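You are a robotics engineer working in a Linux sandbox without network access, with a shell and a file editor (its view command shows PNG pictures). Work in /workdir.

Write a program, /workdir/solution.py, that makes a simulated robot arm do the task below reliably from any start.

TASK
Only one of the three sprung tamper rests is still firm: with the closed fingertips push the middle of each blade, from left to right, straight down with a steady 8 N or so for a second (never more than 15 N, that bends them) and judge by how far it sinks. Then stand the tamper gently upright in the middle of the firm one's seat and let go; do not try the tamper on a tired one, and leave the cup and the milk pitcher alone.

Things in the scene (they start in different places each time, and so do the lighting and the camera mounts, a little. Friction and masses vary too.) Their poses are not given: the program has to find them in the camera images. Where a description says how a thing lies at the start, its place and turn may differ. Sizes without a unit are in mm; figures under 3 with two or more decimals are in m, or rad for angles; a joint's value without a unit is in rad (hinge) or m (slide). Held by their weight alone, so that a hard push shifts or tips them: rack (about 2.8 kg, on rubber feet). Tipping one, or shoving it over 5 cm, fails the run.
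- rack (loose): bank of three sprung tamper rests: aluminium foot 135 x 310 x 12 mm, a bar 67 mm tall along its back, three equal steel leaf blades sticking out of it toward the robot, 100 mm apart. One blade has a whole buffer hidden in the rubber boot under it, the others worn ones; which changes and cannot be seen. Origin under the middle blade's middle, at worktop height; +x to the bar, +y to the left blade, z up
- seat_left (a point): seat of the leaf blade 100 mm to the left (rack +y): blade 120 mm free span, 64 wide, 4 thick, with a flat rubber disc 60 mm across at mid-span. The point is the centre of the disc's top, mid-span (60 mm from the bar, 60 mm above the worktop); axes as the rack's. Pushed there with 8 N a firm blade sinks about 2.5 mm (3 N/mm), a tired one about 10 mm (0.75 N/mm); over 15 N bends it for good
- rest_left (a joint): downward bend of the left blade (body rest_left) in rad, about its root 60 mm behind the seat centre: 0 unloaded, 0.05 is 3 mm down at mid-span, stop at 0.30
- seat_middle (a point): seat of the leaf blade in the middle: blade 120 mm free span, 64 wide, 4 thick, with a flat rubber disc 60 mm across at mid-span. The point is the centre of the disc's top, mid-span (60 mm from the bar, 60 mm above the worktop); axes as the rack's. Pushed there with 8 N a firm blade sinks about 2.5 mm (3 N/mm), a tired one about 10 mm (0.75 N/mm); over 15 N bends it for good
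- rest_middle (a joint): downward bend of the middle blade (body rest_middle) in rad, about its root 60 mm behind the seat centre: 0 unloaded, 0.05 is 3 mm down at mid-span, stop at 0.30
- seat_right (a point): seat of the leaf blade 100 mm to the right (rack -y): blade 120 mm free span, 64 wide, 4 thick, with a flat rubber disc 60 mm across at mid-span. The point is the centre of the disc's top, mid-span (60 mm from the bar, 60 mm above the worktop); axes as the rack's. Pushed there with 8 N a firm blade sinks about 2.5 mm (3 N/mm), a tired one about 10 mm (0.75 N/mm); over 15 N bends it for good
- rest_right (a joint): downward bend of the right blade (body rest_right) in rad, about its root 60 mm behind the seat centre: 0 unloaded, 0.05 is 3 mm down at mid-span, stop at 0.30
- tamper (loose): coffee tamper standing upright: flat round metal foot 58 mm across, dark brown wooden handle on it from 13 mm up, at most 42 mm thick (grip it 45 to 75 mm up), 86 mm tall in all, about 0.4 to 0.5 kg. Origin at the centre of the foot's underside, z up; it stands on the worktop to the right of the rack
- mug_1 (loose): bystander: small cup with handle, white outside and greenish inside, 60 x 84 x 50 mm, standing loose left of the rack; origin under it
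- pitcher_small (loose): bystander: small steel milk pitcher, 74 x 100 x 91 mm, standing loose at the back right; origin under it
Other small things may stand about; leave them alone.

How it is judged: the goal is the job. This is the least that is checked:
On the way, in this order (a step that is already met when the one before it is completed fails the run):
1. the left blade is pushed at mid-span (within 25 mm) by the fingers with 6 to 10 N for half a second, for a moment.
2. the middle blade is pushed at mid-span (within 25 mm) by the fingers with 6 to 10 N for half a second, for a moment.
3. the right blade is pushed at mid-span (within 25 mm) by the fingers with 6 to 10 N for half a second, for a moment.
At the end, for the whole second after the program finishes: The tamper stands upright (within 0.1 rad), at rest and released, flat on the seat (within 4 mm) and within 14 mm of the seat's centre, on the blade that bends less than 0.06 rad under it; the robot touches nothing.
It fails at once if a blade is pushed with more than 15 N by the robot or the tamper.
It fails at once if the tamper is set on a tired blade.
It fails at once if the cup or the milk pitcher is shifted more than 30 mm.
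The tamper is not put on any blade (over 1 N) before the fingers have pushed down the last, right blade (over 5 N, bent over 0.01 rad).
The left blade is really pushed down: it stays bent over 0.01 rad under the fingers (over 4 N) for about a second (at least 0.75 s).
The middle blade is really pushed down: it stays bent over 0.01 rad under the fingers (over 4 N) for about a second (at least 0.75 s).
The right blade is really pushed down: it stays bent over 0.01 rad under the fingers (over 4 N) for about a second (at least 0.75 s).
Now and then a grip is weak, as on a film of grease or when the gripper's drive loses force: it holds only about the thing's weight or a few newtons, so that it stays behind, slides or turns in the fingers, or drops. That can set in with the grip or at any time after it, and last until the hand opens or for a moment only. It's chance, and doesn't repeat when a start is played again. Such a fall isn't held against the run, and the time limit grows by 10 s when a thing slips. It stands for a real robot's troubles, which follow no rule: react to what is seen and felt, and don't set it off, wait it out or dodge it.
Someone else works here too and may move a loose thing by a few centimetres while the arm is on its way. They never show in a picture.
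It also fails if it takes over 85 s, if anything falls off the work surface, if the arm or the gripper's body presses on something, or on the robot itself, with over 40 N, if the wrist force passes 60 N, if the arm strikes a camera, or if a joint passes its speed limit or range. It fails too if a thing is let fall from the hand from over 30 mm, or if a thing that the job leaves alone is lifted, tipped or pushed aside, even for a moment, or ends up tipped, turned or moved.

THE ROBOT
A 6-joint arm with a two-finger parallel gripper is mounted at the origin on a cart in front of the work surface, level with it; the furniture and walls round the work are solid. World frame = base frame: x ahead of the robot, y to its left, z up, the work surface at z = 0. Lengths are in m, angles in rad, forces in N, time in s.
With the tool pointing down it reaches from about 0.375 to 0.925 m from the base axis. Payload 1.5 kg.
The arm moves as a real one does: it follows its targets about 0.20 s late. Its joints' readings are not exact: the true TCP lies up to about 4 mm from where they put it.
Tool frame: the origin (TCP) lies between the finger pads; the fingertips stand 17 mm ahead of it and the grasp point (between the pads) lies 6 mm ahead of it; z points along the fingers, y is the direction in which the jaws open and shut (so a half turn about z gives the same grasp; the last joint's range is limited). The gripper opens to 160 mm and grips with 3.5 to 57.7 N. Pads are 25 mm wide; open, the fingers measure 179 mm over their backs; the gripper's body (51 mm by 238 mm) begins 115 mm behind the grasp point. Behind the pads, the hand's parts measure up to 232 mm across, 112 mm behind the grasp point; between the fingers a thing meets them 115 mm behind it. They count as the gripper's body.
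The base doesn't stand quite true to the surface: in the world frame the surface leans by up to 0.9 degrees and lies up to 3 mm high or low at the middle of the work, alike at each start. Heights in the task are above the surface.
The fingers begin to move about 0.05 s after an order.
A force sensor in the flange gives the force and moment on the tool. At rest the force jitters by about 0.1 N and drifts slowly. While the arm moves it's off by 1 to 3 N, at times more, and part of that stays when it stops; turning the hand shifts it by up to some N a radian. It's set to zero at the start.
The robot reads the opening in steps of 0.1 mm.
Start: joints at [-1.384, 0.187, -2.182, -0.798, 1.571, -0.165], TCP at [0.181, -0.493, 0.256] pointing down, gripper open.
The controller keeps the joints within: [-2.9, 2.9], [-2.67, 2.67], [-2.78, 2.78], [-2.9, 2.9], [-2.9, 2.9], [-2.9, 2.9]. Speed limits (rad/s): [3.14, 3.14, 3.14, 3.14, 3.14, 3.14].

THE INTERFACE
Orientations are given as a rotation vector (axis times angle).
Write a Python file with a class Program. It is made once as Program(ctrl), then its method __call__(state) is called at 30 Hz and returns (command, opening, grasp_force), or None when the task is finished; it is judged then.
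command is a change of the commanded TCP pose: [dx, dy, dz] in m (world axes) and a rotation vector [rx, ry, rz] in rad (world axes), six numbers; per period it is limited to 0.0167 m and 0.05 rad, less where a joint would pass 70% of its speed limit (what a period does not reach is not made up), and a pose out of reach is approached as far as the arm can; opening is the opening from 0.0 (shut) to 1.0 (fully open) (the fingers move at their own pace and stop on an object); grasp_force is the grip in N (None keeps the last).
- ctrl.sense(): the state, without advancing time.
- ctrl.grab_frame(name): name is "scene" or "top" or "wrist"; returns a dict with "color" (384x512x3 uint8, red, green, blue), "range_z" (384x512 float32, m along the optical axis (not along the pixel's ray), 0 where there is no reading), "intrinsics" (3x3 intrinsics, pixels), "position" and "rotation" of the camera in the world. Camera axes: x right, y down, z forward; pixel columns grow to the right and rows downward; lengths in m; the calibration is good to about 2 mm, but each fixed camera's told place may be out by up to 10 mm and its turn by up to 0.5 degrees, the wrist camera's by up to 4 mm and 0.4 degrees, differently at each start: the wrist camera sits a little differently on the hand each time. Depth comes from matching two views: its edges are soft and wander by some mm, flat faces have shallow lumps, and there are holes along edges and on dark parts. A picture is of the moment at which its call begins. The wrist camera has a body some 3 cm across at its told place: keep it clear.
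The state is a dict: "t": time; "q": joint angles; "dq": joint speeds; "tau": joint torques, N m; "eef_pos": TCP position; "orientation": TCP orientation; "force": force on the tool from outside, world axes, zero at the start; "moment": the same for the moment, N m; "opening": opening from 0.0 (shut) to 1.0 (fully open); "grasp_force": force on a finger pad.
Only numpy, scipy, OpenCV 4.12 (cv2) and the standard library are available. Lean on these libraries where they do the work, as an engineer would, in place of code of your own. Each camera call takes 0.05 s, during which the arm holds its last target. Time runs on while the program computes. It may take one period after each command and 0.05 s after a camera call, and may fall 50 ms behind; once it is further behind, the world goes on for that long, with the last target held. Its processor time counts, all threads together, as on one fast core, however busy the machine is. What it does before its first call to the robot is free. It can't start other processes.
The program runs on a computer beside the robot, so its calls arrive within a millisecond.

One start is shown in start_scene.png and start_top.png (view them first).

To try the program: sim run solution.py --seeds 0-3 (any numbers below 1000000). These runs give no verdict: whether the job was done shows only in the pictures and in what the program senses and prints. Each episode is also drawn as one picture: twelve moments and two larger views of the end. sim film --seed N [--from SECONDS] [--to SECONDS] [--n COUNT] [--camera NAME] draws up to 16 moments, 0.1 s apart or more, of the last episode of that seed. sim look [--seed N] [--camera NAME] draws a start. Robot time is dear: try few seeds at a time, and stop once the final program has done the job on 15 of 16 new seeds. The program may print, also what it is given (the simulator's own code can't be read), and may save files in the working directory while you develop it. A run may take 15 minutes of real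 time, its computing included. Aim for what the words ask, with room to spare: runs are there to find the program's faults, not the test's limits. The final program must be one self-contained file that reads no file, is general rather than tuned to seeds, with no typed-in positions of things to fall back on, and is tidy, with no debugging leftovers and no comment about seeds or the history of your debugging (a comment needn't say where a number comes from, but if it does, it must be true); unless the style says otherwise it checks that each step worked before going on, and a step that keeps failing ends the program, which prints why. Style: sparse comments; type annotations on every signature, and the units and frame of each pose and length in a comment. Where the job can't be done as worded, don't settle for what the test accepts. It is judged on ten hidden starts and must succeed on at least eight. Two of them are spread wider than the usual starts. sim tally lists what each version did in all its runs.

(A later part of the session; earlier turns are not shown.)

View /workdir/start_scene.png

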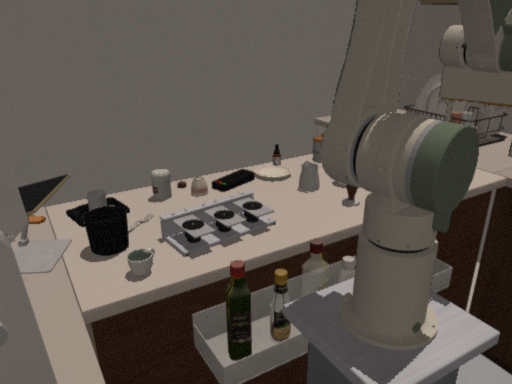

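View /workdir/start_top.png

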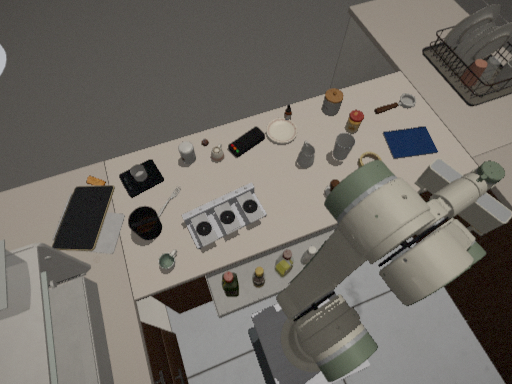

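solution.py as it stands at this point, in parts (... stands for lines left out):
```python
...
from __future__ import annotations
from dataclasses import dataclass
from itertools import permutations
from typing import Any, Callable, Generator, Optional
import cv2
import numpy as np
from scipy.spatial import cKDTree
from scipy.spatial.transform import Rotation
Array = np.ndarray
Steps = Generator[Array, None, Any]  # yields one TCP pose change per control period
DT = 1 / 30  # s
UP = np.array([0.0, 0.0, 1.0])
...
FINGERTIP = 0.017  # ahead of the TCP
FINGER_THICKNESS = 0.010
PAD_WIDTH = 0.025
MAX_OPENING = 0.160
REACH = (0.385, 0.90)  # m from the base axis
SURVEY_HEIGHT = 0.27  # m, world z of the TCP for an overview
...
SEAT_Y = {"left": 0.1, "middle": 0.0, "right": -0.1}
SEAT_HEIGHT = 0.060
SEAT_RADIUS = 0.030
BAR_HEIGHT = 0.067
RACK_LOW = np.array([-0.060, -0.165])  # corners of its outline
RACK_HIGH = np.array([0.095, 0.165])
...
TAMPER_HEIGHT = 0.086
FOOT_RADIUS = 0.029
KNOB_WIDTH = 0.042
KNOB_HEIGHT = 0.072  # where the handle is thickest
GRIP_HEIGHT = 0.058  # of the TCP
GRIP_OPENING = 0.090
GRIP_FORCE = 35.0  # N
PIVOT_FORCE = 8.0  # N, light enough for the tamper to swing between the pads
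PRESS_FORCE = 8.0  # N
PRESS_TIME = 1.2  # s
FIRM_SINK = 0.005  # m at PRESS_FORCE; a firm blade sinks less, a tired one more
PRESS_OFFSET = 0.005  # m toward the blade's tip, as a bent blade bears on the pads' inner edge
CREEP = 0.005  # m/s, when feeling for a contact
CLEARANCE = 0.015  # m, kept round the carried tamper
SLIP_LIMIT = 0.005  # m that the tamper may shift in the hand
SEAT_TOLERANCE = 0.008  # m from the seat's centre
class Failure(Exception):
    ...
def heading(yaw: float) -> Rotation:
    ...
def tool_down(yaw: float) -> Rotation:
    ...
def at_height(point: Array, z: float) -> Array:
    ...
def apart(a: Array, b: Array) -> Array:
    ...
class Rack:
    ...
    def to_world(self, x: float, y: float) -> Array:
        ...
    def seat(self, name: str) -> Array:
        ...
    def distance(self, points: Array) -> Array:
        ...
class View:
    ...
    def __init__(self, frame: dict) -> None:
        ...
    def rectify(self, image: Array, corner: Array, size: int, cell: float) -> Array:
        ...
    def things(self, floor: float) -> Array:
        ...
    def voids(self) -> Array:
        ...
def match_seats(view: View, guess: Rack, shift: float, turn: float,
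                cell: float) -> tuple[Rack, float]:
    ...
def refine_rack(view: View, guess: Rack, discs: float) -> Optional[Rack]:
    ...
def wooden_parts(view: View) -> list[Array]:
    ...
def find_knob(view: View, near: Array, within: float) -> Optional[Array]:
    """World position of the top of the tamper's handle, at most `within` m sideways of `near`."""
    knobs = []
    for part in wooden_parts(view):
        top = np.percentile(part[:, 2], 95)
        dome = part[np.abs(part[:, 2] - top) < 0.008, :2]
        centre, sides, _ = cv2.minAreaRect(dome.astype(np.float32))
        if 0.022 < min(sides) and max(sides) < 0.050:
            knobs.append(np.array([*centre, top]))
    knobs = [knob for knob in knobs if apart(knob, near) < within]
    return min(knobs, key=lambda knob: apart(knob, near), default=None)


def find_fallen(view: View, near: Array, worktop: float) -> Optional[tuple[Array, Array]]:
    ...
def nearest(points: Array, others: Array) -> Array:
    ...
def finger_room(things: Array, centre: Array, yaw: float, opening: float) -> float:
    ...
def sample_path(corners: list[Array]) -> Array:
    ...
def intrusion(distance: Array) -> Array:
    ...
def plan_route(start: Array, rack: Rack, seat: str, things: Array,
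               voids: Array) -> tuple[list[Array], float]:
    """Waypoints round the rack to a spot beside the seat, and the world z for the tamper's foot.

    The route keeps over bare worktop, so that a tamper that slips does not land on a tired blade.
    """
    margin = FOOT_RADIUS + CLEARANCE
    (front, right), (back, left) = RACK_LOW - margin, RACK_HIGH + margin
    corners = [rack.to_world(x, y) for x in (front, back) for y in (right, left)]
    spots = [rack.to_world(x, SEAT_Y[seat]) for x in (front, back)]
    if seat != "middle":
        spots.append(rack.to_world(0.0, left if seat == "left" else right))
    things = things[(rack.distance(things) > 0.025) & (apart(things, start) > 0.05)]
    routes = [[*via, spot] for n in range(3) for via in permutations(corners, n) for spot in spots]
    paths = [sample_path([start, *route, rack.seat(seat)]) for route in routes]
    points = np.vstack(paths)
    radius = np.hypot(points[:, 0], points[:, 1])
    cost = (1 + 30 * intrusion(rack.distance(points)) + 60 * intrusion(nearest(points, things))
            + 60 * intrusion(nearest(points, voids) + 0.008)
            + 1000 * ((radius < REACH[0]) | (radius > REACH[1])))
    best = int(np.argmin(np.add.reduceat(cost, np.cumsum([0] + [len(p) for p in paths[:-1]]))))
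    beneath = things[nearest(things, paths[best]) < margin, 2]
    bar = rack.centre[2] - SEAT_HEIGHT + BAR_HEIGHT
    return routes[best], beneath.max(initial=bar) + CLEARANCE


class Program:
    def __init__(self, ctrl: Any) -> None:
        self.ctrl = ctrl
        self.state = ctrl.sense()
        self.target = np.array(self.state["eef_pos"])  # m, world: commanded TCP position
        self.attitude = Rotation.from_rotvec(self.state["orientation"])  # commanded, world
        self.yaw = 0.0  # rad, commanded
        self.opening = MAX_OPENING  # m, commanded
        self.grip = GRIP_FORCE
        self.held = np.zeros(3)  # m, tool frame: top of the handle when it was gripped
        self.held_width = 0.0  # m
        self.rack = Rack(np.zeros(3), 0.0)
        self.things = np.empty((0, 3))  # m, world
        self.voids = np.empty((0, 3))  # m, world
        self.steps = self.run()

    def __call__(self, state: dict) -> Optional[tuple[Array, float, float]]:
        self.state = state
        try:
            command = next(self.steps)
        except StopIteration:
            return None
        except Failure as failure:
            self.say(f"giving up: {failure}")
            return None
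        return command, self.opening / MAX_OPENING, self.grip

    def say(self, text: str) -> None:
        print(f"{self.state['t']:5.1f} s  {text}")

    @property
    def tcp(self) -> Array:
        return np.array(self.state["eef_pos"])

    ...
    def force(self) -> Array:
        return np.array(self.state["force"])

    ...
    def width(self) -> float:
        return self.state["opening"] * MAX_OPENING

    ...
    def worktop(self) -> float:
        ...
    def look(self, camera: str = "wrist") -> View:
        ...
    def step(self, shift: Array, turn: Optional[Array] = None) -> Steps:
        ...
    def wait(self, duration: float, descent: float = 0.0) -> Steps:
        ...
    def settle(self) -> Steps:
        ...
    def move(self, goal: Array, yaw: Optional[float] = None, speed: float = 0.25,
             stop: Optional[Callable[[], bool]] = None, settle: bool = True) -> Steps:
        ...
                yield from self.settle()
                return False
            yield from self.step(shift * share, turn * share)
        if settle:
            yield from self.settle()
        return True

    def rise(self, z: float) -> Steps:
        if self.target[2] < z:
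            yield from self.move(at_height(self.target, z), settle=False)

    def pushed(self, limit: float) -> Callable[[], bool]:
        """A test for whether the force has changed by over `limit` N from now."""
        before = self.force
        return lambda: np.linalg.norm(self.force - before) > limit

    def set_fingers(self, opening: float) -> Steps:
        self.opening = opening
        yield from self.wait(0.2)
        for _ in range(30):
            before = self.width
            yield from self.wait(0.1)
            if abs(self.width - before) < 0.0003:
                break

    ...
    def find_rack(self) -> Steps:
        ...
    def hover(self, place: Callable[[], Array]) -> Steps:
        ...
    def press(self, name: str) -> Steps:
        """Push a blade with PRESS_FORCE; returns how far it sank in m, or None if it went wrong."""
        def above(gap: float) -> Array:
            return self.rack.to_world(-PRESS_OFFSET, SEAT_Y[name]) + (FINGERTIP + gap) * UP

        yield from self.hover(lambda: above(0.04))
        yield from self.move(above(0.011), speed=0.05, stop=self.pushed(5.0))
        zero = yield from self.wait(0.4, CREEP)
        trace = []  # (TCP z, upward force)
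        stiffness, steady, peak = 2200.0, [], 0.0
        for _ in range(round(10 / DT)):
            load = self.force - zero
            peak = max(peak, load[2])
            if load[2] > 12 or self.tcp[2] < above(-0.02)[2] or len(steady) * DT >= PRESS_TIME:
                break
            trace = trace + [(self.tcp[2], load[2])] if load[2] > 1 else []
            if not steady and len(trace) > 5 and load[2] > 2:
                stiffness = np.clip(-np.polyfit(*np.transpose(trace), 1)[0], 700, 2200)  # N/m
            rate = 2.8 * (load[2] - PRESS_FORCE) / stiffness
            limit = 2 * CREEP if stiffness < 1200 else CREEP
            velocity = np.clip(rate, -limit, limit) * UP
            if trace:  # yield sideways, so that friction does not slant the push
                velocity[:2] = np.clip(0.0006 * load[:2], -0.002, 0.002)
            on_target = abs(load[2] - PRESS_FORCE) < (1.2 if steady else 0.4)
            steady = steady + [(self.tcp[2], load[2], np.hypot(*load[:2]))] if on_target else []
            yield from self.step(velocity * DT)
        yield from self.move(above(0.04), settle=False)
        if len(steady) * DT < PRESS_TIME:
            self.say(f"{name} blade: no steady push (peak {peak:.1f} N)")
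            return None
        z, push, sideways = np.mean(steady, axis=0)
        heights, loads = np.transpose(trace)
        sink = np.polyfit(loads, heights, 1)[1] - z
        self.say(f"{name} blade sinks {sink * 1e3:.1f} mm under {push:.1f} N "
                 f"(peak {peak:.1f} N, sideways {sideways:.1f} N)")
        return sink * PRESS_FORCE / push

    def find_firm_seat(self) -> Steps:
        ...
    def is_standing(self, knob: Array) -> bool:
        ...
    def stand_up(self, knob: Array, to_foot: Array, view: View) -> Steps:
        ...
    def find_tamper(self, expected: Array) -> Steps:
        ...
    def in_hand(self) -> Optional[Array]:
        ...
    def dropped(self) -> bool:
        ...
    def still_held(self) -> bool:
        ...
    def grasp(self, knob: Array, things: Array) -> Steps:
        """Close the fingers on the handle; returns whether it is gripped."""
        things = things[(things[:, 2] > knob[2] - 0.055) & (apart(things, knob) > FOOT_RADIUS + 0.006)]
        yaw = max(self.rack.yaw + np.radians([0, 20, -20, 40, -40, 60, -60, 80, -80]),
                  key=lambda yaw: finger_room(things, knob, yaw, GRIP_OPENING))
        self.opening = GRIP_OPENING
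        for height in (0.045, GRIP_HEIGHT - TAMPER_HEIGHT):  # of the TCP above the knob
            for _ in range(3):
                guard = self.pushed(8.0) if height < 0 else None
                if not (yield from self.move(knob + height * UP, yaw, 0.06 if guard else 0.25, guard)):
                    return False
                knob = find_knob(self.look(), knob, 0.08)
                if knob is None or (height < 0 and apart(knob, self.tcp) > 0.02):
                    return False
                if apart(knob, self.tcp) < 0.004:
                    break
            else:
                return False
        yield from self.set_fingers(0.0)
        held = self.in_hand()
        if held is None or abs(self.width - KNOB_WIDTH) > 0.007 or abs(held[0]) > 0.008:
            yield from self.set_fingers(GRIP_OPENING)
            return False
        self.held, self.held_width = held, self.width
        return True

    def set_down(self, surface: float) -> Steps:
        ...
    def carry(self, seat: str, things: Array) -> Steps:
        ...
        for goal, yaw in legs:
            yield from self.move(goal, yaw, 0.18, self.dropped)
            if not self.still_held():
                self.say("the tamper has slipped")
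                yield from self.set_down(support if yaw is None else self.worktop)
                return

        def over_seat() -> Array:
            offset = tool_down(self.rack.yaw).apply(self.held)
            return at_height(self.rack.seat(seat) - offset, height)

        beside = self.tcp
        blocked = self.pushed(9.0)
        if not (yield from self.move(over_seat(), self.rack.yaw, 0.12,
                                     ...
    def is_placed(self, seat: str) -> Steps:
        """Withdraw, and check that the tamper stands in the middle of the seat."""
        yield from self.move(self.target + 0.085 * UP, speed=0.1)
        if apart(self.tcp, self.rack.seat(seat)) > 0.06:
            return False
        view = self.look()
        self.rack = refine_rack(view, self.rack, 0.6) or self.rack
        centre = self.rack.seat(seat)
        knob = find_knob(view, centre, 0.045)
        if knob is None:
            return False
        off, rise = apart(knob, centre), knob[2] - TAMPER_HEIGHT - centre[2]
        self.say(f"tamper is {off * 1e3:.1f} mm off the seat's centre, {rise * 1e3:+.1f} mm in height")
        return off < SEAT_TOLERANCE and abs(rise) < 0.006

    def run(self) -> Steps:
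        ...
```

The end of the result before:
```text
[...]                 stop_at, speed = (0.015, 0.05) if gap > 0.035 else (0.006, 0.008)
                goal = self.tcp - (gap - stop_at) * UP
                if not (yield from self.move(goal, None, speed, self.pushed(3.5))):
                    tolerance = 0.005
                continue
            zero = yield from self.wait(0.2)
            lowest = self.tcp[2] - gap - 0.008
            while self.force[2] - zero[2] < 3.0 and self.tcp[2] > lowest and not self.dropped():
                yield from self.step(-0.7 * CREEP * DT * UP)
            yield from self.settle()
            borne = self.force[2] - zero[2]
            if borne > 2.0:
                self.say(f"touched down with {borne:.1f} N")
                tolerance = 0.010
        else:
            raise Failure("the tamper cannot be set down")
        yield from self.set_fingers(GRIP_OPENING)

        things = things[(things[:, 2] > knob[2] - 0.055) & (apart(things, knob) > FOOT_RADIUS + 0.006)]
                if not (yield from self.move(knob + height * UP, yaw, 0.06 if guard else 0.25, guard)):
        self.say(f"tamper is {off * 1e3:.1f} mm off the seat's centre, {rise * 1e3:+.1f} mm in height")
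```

```bash
cd /workdir; python3 - <<'E'
s=open('solution.py').read()
def rep(a,b):
    global s
    assert s.count(a)==1,a
    s=s.replace(a,b)
rep("if 0.022 < min(sides) and max(sides) < 0.050:","if 0.022 < min(sides) and max(sides) < 0.050 and top > TAMPER_HEIGHT - 0.02:")
rep('''        things = things[(things[:, 2] > knob[2] - 0.055) & (apart(things, knob) > FOOT_RADIUS + 0.006)]
''','''        things = things[things[:, 2] > knob[2] - 0.055]
        things = things[apart(things, knob) > FOOT_RADIUS + 0.006]
''')
rep('''                guard = self.pushed(8.0) if height < 0 else None
                if not (yield from self.move(knob + height * UP, yaw, 0.06 if guard else 0.25, guard)):
''','''                speed, guard = (0.06, self.pushed(8.0)) if height < 0 else (0.25, None)
                if not (yield from self.move(knob + height * UP, yaw, speed, guard)):
''')
rep('''self.say(f"tamper is {off * 1e3:.1f} mm off the seat's centre, {rise''','''self.say(f"tamper is {off * 1e3:.1f} mm off centre, {rise''')
rep('''"""Close the fingers on the handle; returns whether it is gripped."""''','''"""Grip the handle whose top is at `knob` (world, m); returns whether that worked."""''')
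rep('''    def rise(self, z: float) -> Steps:
''','''    def rise(self, z: float) -> Steps:
        """Bring the TCP up to at least world height `z`, m."""
''')
rep('''    def set_fingers(self, opening: float) -> Steps:
''','''    def set_fingers(self, opening: float) -> Steps:
        """Command an opening in m and wait until the fingers stop."""
''')
rep('''    def tcp(self) -> Array:
        return np.array(self.state["eef_pos"])''','''    def tcp(self) -> Array:
        return np.array(self.state["eef_pos"])  # m, world''')
rep('''np.array(self.state["force"])''','''np.array(self.state["force"])  # N, world''')
rep('''self.state["opening"] * MAX_OPENING''','''self.state["opening"] * MAX_OPENING  # m between the pads''')
rep('''        def above(gap: float) -> Array:
''','''        def above(gap: float) -> Array:  # world TCP, m, with the fingertips `gap` m over the seat
''')
rep('''        def over_seat() -> Array:
''','''        def over_seat() -> Array:  # world TCP, m, that centres the held tamper on the seat
''')
rep("stiffness, steady, peak = 2200.0, [], 0.0","steady = []  # (TCP z, upward force, sideways force) since the push came up to strength\n        stiffness, peak = 2200.0, 0.0  # N/m, N")
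rep("700, 2200)  # N/m","700, 2200)")
open('solution.py','w').write(s)
E
sim run solution.py --seeds 100-107 | grep -v drawn
```

```text
seed 100: ran (52.55 s)
  peaks (forces smoothed over 0.04 s; joint_speed as a share of its limit): {'wrist_N': 8.36, 'joint_speed': 0.37}
  printed:
     11.5 s  left blade sinks 11.9 mm under 7.9 N (peak 8.1 N, sideways 1.3 N)
     18.6 s  middle blade sinks 2.5 mm under 7.5 N (peak 8.2 N, sideways 1.9 N)
     26.5 s  right blade sinks 12.2 mm under 8.0 N (peak 8.3 N, sideways 0.9 N)
     49.2 s  touched down with 5.9 N
     51.2 s  tamper is 1.5 mm off centre, -0.9 mm in height
     51.2 s  done: the tamper stands on the middle seat
seed 101: ran (54.08 s)
  peaks (forces smoothed over 0.04 s; joint_speed as a share of its limit): {'wrist_N': 8.36, 'joint_speed': 0.37}
  printed:
     12.1 s  left blade sinks 11.4 mm under 7.9 N (peak 8.2 N, sideways 1.1 N)
     20.7 s  middle blade sinks 11.7 mm under 7.8 N (peak 8.0 N, sideways 1.4 N)
     29.7 s  right blade sinks 2.7 mm under 7.6 N (peak 7.9 N, sideways 0.8 N)
     50.8 s  touched down with 5.6 N
     52.7 s  tamper is 1.7 mm off centre, -2.5 mm in height
     52.7 s  done: the tamper stands on the right seat
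seed 102: ran (54.93 s)
  peaks (forces smoothed over 0.04 s; joint_speed as a share of its limit): {'wrist_N': 9.09, 'joint_speed': 0.32}; upsets: ['tamper was moved 26 mm at 32.1 s']
  printed:
     11.1 s  left blade sinks 10.4 mm under 7.7 N (peak 8.0 N, sideways 1.6 N)
     18.8 s  middle blade sinks 2.3 mm under 7.6 N (peak 8.0 N, sideways 1.0 N)
     26.1 s  right blade sinks 10.1 mm under 7.9 N (peak 8.2 N, sideways 1.5 N)
     51.6 s  touched down with 6.1 N
     53.6 s  tamper is 0.3 mm off centre, -1.8 mm in height
     53.6 s  done: the tamper stands on the middle seat
seed 103: ran (52.72 s)
  peaks (forces smoothed over 0.04 s; joint_speed as a share of its limit): {'wrist_N': 8.52, 'joint_speed': 0.27}; upsets: ['tamper was moved 18 mm at 19.3 s']
  printed:
     10.7 s  left blade sinks 2.5 mm under 7.3 N (peak 7.7 N, sideways 2.0 N)
     18.6 s  middle blade sinks 10.8 mm under 7.8 N (peak 8.1 N, sideways 1.5 N)
     26.6 s  right blade sinks 11.1 mm under 8.1 N (peak 8.4 N, sideways 1.1 N)
     30.7 s  no good grasp
     35.9 s  no good grasp
     41.1 s  no good grasp
     46.2 s  no good grasp
     51.4 s  no good grasp
     51.4 s  giving up: the tamper could not be stood on its seat
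seed 104: ran (62.28 s)
  peaks (forces smoothed over 0.04 s; joint_speed as a share of its limit): {'wrist_N': 8.94, 'joint_speed': 0.44}
  printed:
     11.8 s  left blade sinks 11.9 mm under 7.9 N (peak 8.4 N, sideways 1.1 N)
     19.4 s  middle blade sinks 2.4 mm under 7.3 N (peak 7.9 N, sideways 2.3 N)
     27.6 s  right blade sinks 12.4 mm under 7.9 N (peak 8.4 N, sideways 1.2 N)
     36.9 s  no good grasp
     43.6 s  no good grasp
     50.3 s  no good grasp
     57.0 s  no good grasp
     60.9 s  no good grasp
     60.9 s  giving up: the tamper could not be stood on its seat
seed 105: ran (53.07 s)
  peaks (forces smoothed over 0.04 s; joint_speed as a share of its limit): {'wrist_N': 8.87, 'joint_speed': 0.26}; upsets: ['tamper was moved 29 mm at 31.5 s']
  printed:
     11.6 s  left blade sinks 11.0 mm under 7.8 N (peak 8.1 N, sideways 1.6 N)
     19.6 s  middle blade sinks 10.5 mm under 7.9 N (peak 8.1 N, sideways 1.7 N)
     28.2 s  right blade sinks 2.5 mm under 7.7 N (peak 8.1 N, sideways 0.8 N)
     49.8 s  touched down with 5.5 N
     51.7 s  tamper is 2.3 mm off centre, -1.9 mm in height
     51.7 s  done: the tamper stands on the right seat
seed 106: ran (40.1 s)
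  peaks (forces smoothed over 0.04 s; joint_speed as a share of its limit): {'wrist_N': 8.72, 'joint_speed': 0.27}
  printed:
     11.7 s  left blade sinks 10.9 mm under 7.9 N (peak 8.2 N, sideways 0.9 N)
     19.1 s  middle blade sinks 2.2 mm under 7.4 N (peak 7.9 N, sideways 2.2 N)
     27.3 s  right blade sinks 10.5 mm under 7.8 N (peak 8.2 N, sideways 1.3 N)
     38.8 s  giving up: no standing tamper was found
seed 107: ran (50.55 s)
  peaks (forces smoothed over 0.04 s; joint_speed as a share of its limit): {'wrist_N': 8.21, 'joint_speed': 0.26}
  printed:
     10.4 s  left blade sinks 2.3 mm under 7.4 N (peak 7.9 N, sideways 2.2 N)
     18.2 s  middle blade sinks 10.2 mm under 7.8 N (peak 8.1 N, sideways 1.4 N)
     26.0 s  right blade sinks 10.4 mm under 7.8 N (peak 8.1 N, sideways 1.4 N)
     47.2 s  touched down with 5.7 N
     49.2 s  tamper is 1.2 mm off centre, -1.1 mm in height
     49.2 s  done: the tamper stands on the left seat
8 run
```

View /workdir/pics/film_44_103.png

View /workdir/pics/film_44_104.png

```bash
cd /workdir; ls pics | tail -12; sim film --seed 106 --from 29 --to 39 --n 12 --camera wrist
```

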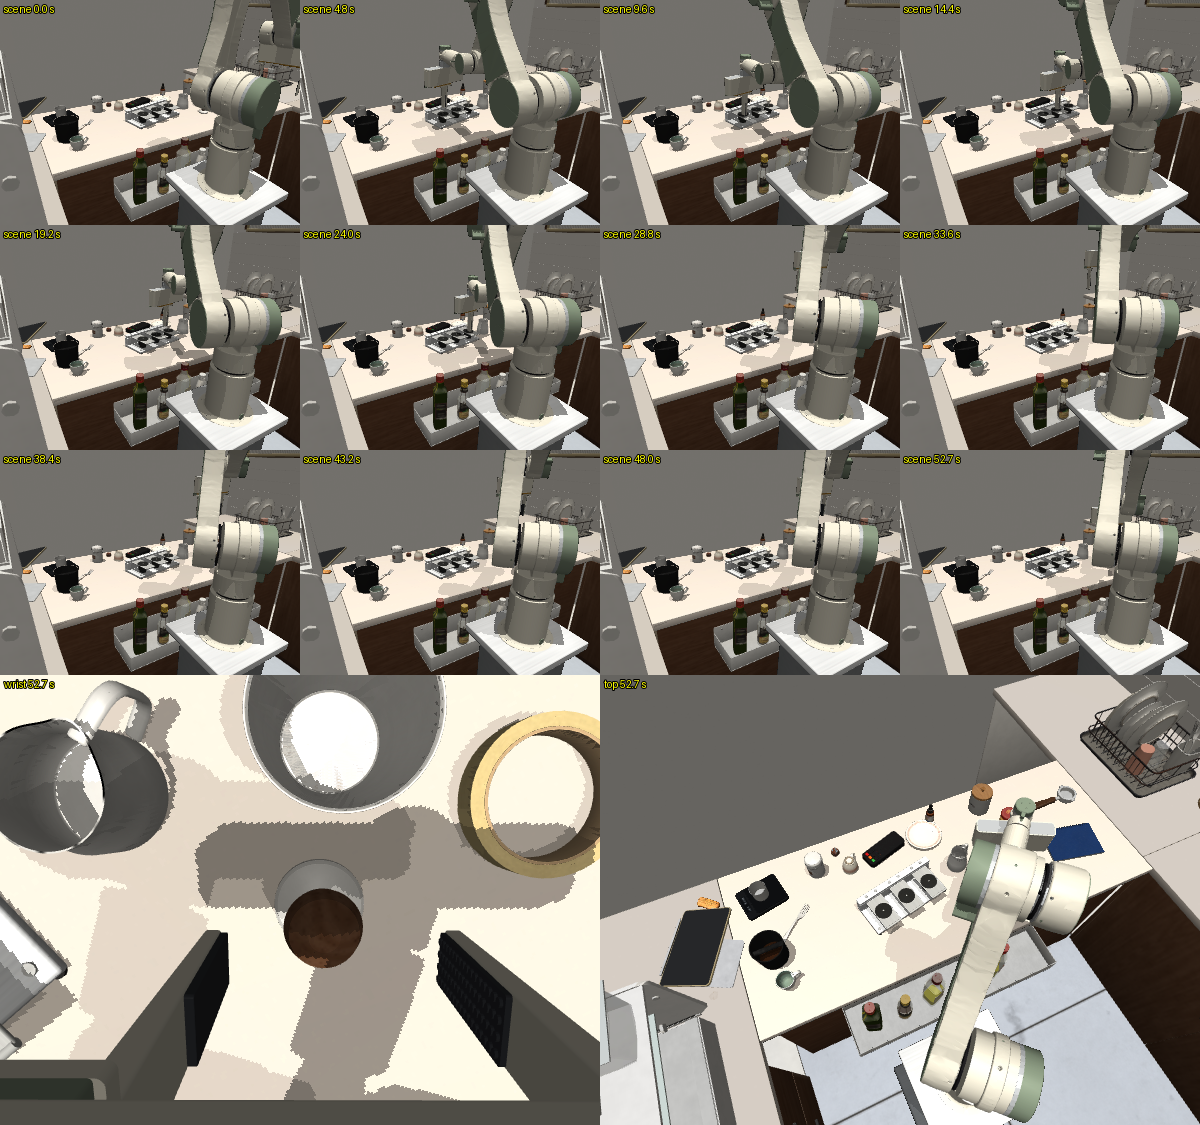

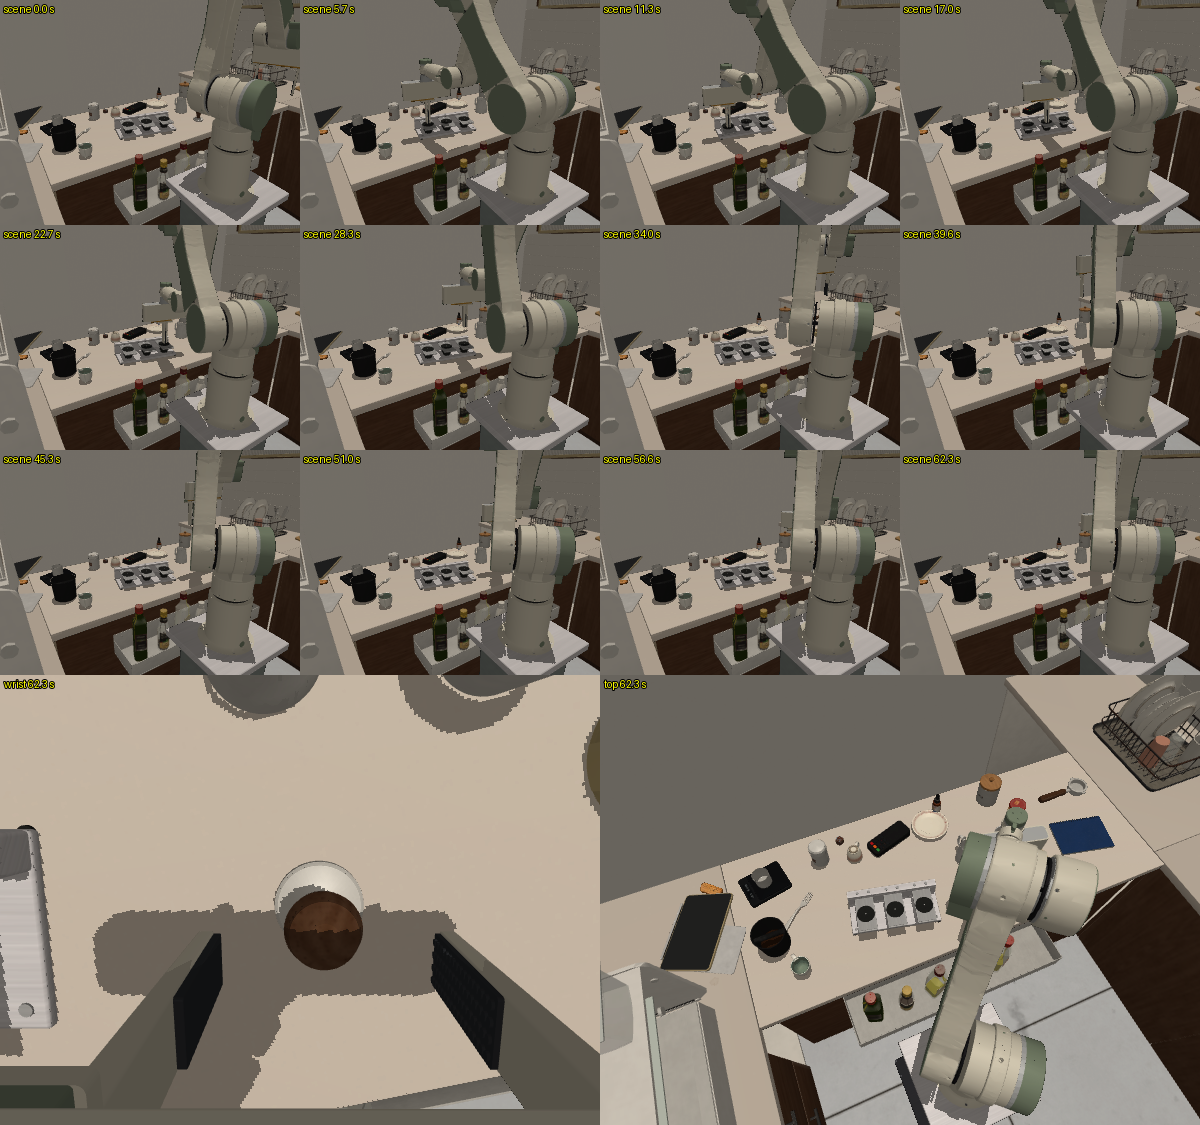

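```text
film_36_5.png
film_44_100.png
film_44_101.png
film_44_102.png
film_44_103.png
film_44_104.png
film_44_105.png
film_44_106.png
film_44_107.png
film_8_0.png
film_8_3.png
part_0_5.png
picture: /workdir/pics/part_1_106.png
```

```bash
cd /workdir; { cat solution.py; cat <<'E'

import pickle,time
_Base=Program
class Program(_Base):
    def look(self,camera="wrist"):
        f=self.ctrl.grab_frame(camera);self.F.append((f,self.tcp));return View(f)
    def run(self):
        self.F=[]
        yield from self.find_rack()
        self.F=[]
        try:
            knob,things=yield from self.find_tamper(self.rack.centre+[0,-.35,0])
            print((yield from self.grasp(knob,things)))
        finally:
            n='/workdir/dev/k_%d.pkl'%(time.time()*1000);print(n);pickle.dump(self.F,open(n,'wb'))
E
} > dev/f_k.py; sim run dev/f_k.py --seeds 103,104,106 | grep -v drawn
cat > dev/t2.py <<'E'
import sys; sys.path.insert(0,'.')
from solution import *
import pickle,glob
ims=[]
for n in sorted(glob.glob('dev/k_*.pkl')):
    for f,tcp in pickle.load(open(n,'rb')):
        v=View(f);print(n[-8:],tcp.round(3),find_knob(v,tcp,.3))
        ims.append(f['color'][...,::-1])
        for part in wooden_parts(v):
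            top=np.percentile(part[:,2],95);dome=part[np.abs(part[:,2]-top)<.008,:2]
            print('    ',len(part),round(top,4),np.round(cv2.minAreaRect(dome.astype(np.float32))[:2],4).tolist())
while len(ims)%4: ims.append(ims[0]*0)
cv2.imwrite('dev/a.png',np.vstack([np.hstack(ims[i:i+4]) for i in range(0,len(ims),4)]))
E
python3 dev/t2.py
```

View /workdir/dev/a.png

```text
seed 103: ran (11.77 s)
  peaks (forces smoothed over 0.04 s; joint_speed as a share of its limit): {'wrist_N': 2.46, 'joint_speed': 0.23}; upsets: ['tamper was moved 18 mm at 5.8 s']
  printed:
    True
    /workdir/dev/k_1799226094647.pkl
seed 104: ran (12.75 s)
  peaks (forces smoothed over 0.04 s; joint_speed as a share of its limit): {'wrist_N': 1.35, 'joint_speed': 0.26}
  printed:
    False
    /workdir/dev/k_1799226094281.pkl
seed 106: ran (15.58 s)
  peaks (forces smoothed over 0.04 s; joint_speed as a share of its limit): {'wrist_N': 1.39, 'joint_speed': 0.27}
  printed:
    /workdir/dev/k_1799226096786.pkl
     14.2 s  giving up: no standing tamper was found
3 run
4281.pkl [ 0.535 -0.338  0.3  ] None
     696 0.0456 [[0.2999, -0.2977], [0.0297, 0.0244]]
4281.pkl [ 0.654 -0.341  0.3  ] None
     705 0.0995 [[0.743, -0.5499], [0.0444, 0.0104]]
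4281.pkl [ 0.536 -0.489  0.3  ] None
     791 0.0501 [[0.302, -0.2988], [0.0224, 0.0305]]
4281.pkl [ 0.434 -0.341  0.3  ] [ 0.50172573 -0.32500821  0.08906407]
     993 0.0891 [[0.5017, -0.325], [0.0327, 0.031]]
     793 0.0449 [[0.2961, -0.2963], [0.0296, 0.0343]]
4281.pkl [ 0.502 -0.325  0.136] None
     1445 0.0892 [[0.5084, -0.3268], [0.0352, 0.0173]]
4647.pkl [ 0.598 -0.425  0.3  ] [ 0.54925567 -0.38987723  0.08723133]
     415 0.0909 [[0.7311, -0.5556], [0.0446, 0.0104]]
     1540 0.097 [[0.7336, -0.5811], [0.035, 0.0606]]
     900 0.0872 [[0.5493, -0.3899], [0.0336, 0.033]]
4647.pkl [ 0.549 -0.391  0.133] [ 0.54538774 -0.41022548  0.08752981]
     1611 0.0875 [[0.5454, -0.4102], [0.0261, 0.0272]]
4647.pkl [ 0.545 -0.41   0.132] [ 0.54417849 -0.41161275  0.08746984]
     1280 0.0875 [[0.5442, -0.4116], [0.0244, 0.0234]]
4647.pkl [ 0.544 -0.412  0.06 ] [ 0.54886609 -0.40781593  0.08746375]
     5251 0.0875 [[0.5489, -0.4078], [0.0334, 0.035]]
4647.pkl [ 0.548 -0.408  0.059] [ 0.54880536 -0.40786365  0.08751443]
     5416 0.0875 [[0.5488, -0.4079], [0.0335, 0.0358]]
4647.pkl [ 0.549 -0.407  0.059] [ 0.54949814 -0.40906644  0.08754204]
     6032 0.0875 [[0.5495, -0.4091], [0.0363, 0.0354]]
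6786.pkl [ 0.551 -0.382  0.3  ] None
     563 0.0936 [[0.4248, -0.2211], [0.0216, 0.038]]
6786.pkl [ 0.67  -0.385  0.3  ] None
     2494 0.0979 [[0.7464, -0.5743], [0.0595, 0.0526]]
6786.pkl [ 0.552 -0.533  0.3  ] None
6786.pkl [ 0.45  -0.385  0.3  ] None
     785 0.0451 [[0.2975, -0.2961], [0.0282, 0.0348]]
6786.pkl [ 0.55  -0.234  0.3  ] None
6786.pkl [ 0.551 -0.382  0.3  ] None
     563 0.0953 [[0.4248, -0.2206], [0.0204, 0.0342]]
6786.pkl [ 0.67  -0.385  0.3  ] None
     2464 0.0981 [[0.7466, -0.5741], [0.0589, 0.0514]]
```

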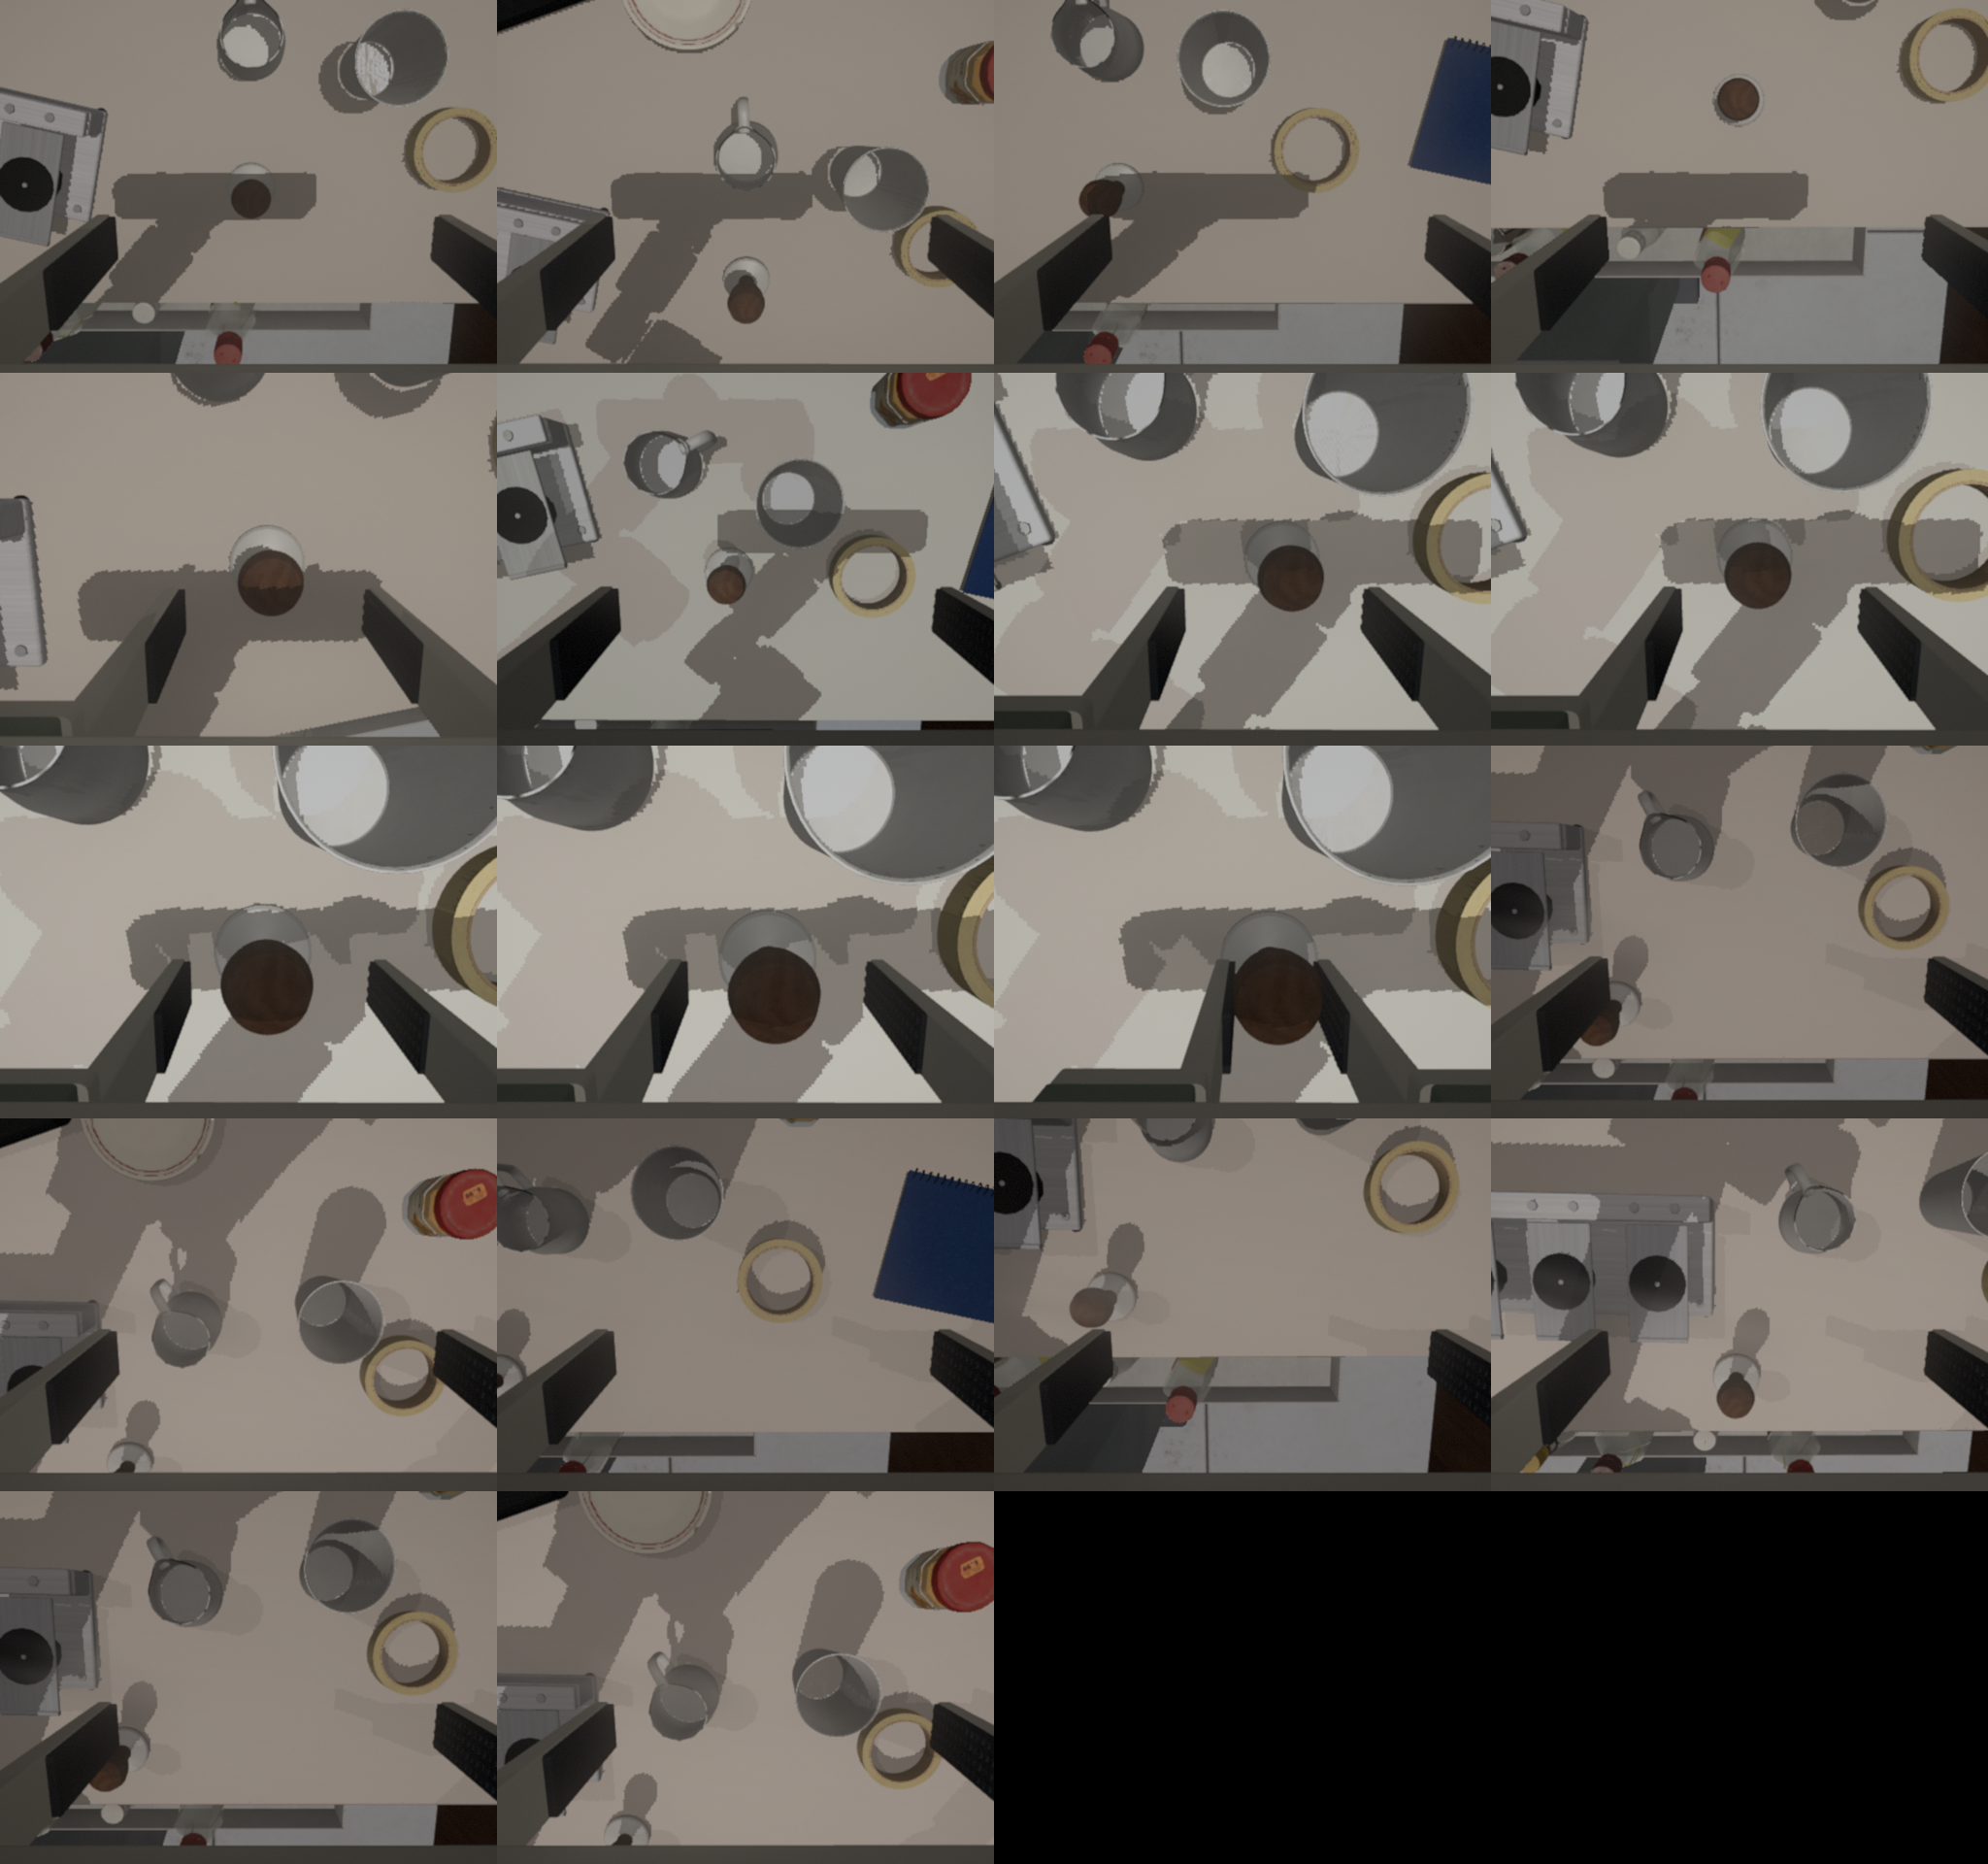

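```bash
cd /workdir; cat > dev/t3.py <<'E'
import sys; sys.path.insert(0,'.')
from solution import *
import pickle,glob
np.set_printoptions(suppress=True,linewidth=200)
T={'4281':(.5017,-.325),'4647':(.549,-.408),'6786':(.425,-.222)}
for n in sorted(glob.glob('dev/k_*.pkl')):
    for f,tcp in pickle.load(open(n,'rb')):
        v=View(f);c=np.array(T[n[-8:-4]]);P=v.points
        for i in range(4):
            m=(apart(P,c)<(.03 if i==0 else .02))&(P[...,2]>.08)&(P[...,2]<.095)
            if m.sum()<20:break
            c=P[m][:,:2].mean(0)
        if m.sum()<20:continue
        col=cv2.blur(v.color.astype(np.float32),(3,3))+.5;col/=np.percentile(col[::8,::8],70,axis=(0,1));k=col[m]
        r=apart(P,c);ok=(P[...,2]>.06)&(P[...,2]<.095)
        prof=[np.median(P[...,2][ok&(abs(r-x)<.0012)])*1e3 for x in np.arange(.001,.021,.003)]
        print(n[-8:-4],m.sum(),'r/g',np.percentile(k[:,0]/k[:,1],[5,50,95]).round(2),'r/b',np.percentile(k[:,0]/k[:,2],[5,50,95]).round(2),'g',np.percentile(k[:,1],[5,95]).round(2),np.round(prof,1))
E
python3 dev/t3.py 2>/dev/null
```

```text
4281 980 r/g [1.11 1.13 1.14] r/b [1.19 1.22 1.24] g [0.29 0.32] [89.4 88.7 88.  86.7 85.  82.8 76.9]
4281 818 r/g [1.15 1.19 1.21] r/b [1.25 1.34 1.38] g [0.38 0.43] [88.8 88.5 88.  86.5 84.8 77.6 79. ]
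4281 907 r/g [1.17 1.19 1.29] r/b [1.29 1.34 1.55] g [0.24 0.33] [88.6 88.4 87.7 86.4 84.  78.6 77.6]
4281 1140 r/g [1.19 1.22 1.25] r/b [1.34 1.4  1.44] g [0.36 0.42] [88.5 88.4 88.1 87.  85.1 83.  74.6]
4281 2904 r/g [1.17 1.21 1.28] r/b [1.29 1.37 1.53] g [0.25 0.39] [89.1 88.9 88.5 87.4 85.5 83.2 77.6]
4647 855 r/g [1.24 1.28 1.32] r/b [1.41 1.5  1.57] g [0.33 0.4 ] [86.8 86.6 86.  84.9 83.1 80.8 73.1]
4647 2679 r/g [1.16 1.22 1.27] r/b [1.29 1.39 1.49] g [0.24 0.29] [87.  86.8 86.5 85.2 83.4 81.2 74.7]
4647 2701 r/g [1.15 1.19 1.25] r/b [1.26 1.35 1.46] g [0.25 0.3 ] [86.8 86.8 86.4 85.  83.3 81.3 75.3]
4647 5487 r/g [1.2  1.28 1.35] r/b [1.37 1.53 1.71] g [0.19 0.23] [87.2 87.  86.7 85.3 83.6 81.3 73.7]
4647 5553 r/g [1.21 1.29 1.38] r/b [1.38 1.56 1.79] g [0.19 0.23] [87.  87.1 86.7 85.3 83.5 81.3 73.9]
4647 5716 r/g [1.25 1.36 1.42] r/b [1.47 1.74 1.92] g [0.16 0.21] [87.3 87.2 86.7 85.4 83.4 81.2 76.1]
6786 608 r/g [1.16 1.28 1.35] r/b [1.27 1.51 1.68] g [0.27 0.36] [90.3 89.7 88.9 87.1 80.5 77.3 83.8]
6786 1072 r/g [1.05 1.09 1.14] r/b [1.07 1.14 1.23] g [0.49 0.55] [90.4 90.7 89.7 88.3 86.4 81.6 81.6]
6786 886 r/g [1.11 1.18 1.23] r/b [1.19 1.31 1.4 ] g [0.38 0.45] [89.7 89.5 89.2 87.7 85.3 80.2 77.9]
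6786 601 r/g [1.16 1.27 1.35] r/b [1.28 1.51 1.68] g [0.27 0.36] [90.2 89.6 89.  86.6 81.5 77.8 81.9]
```

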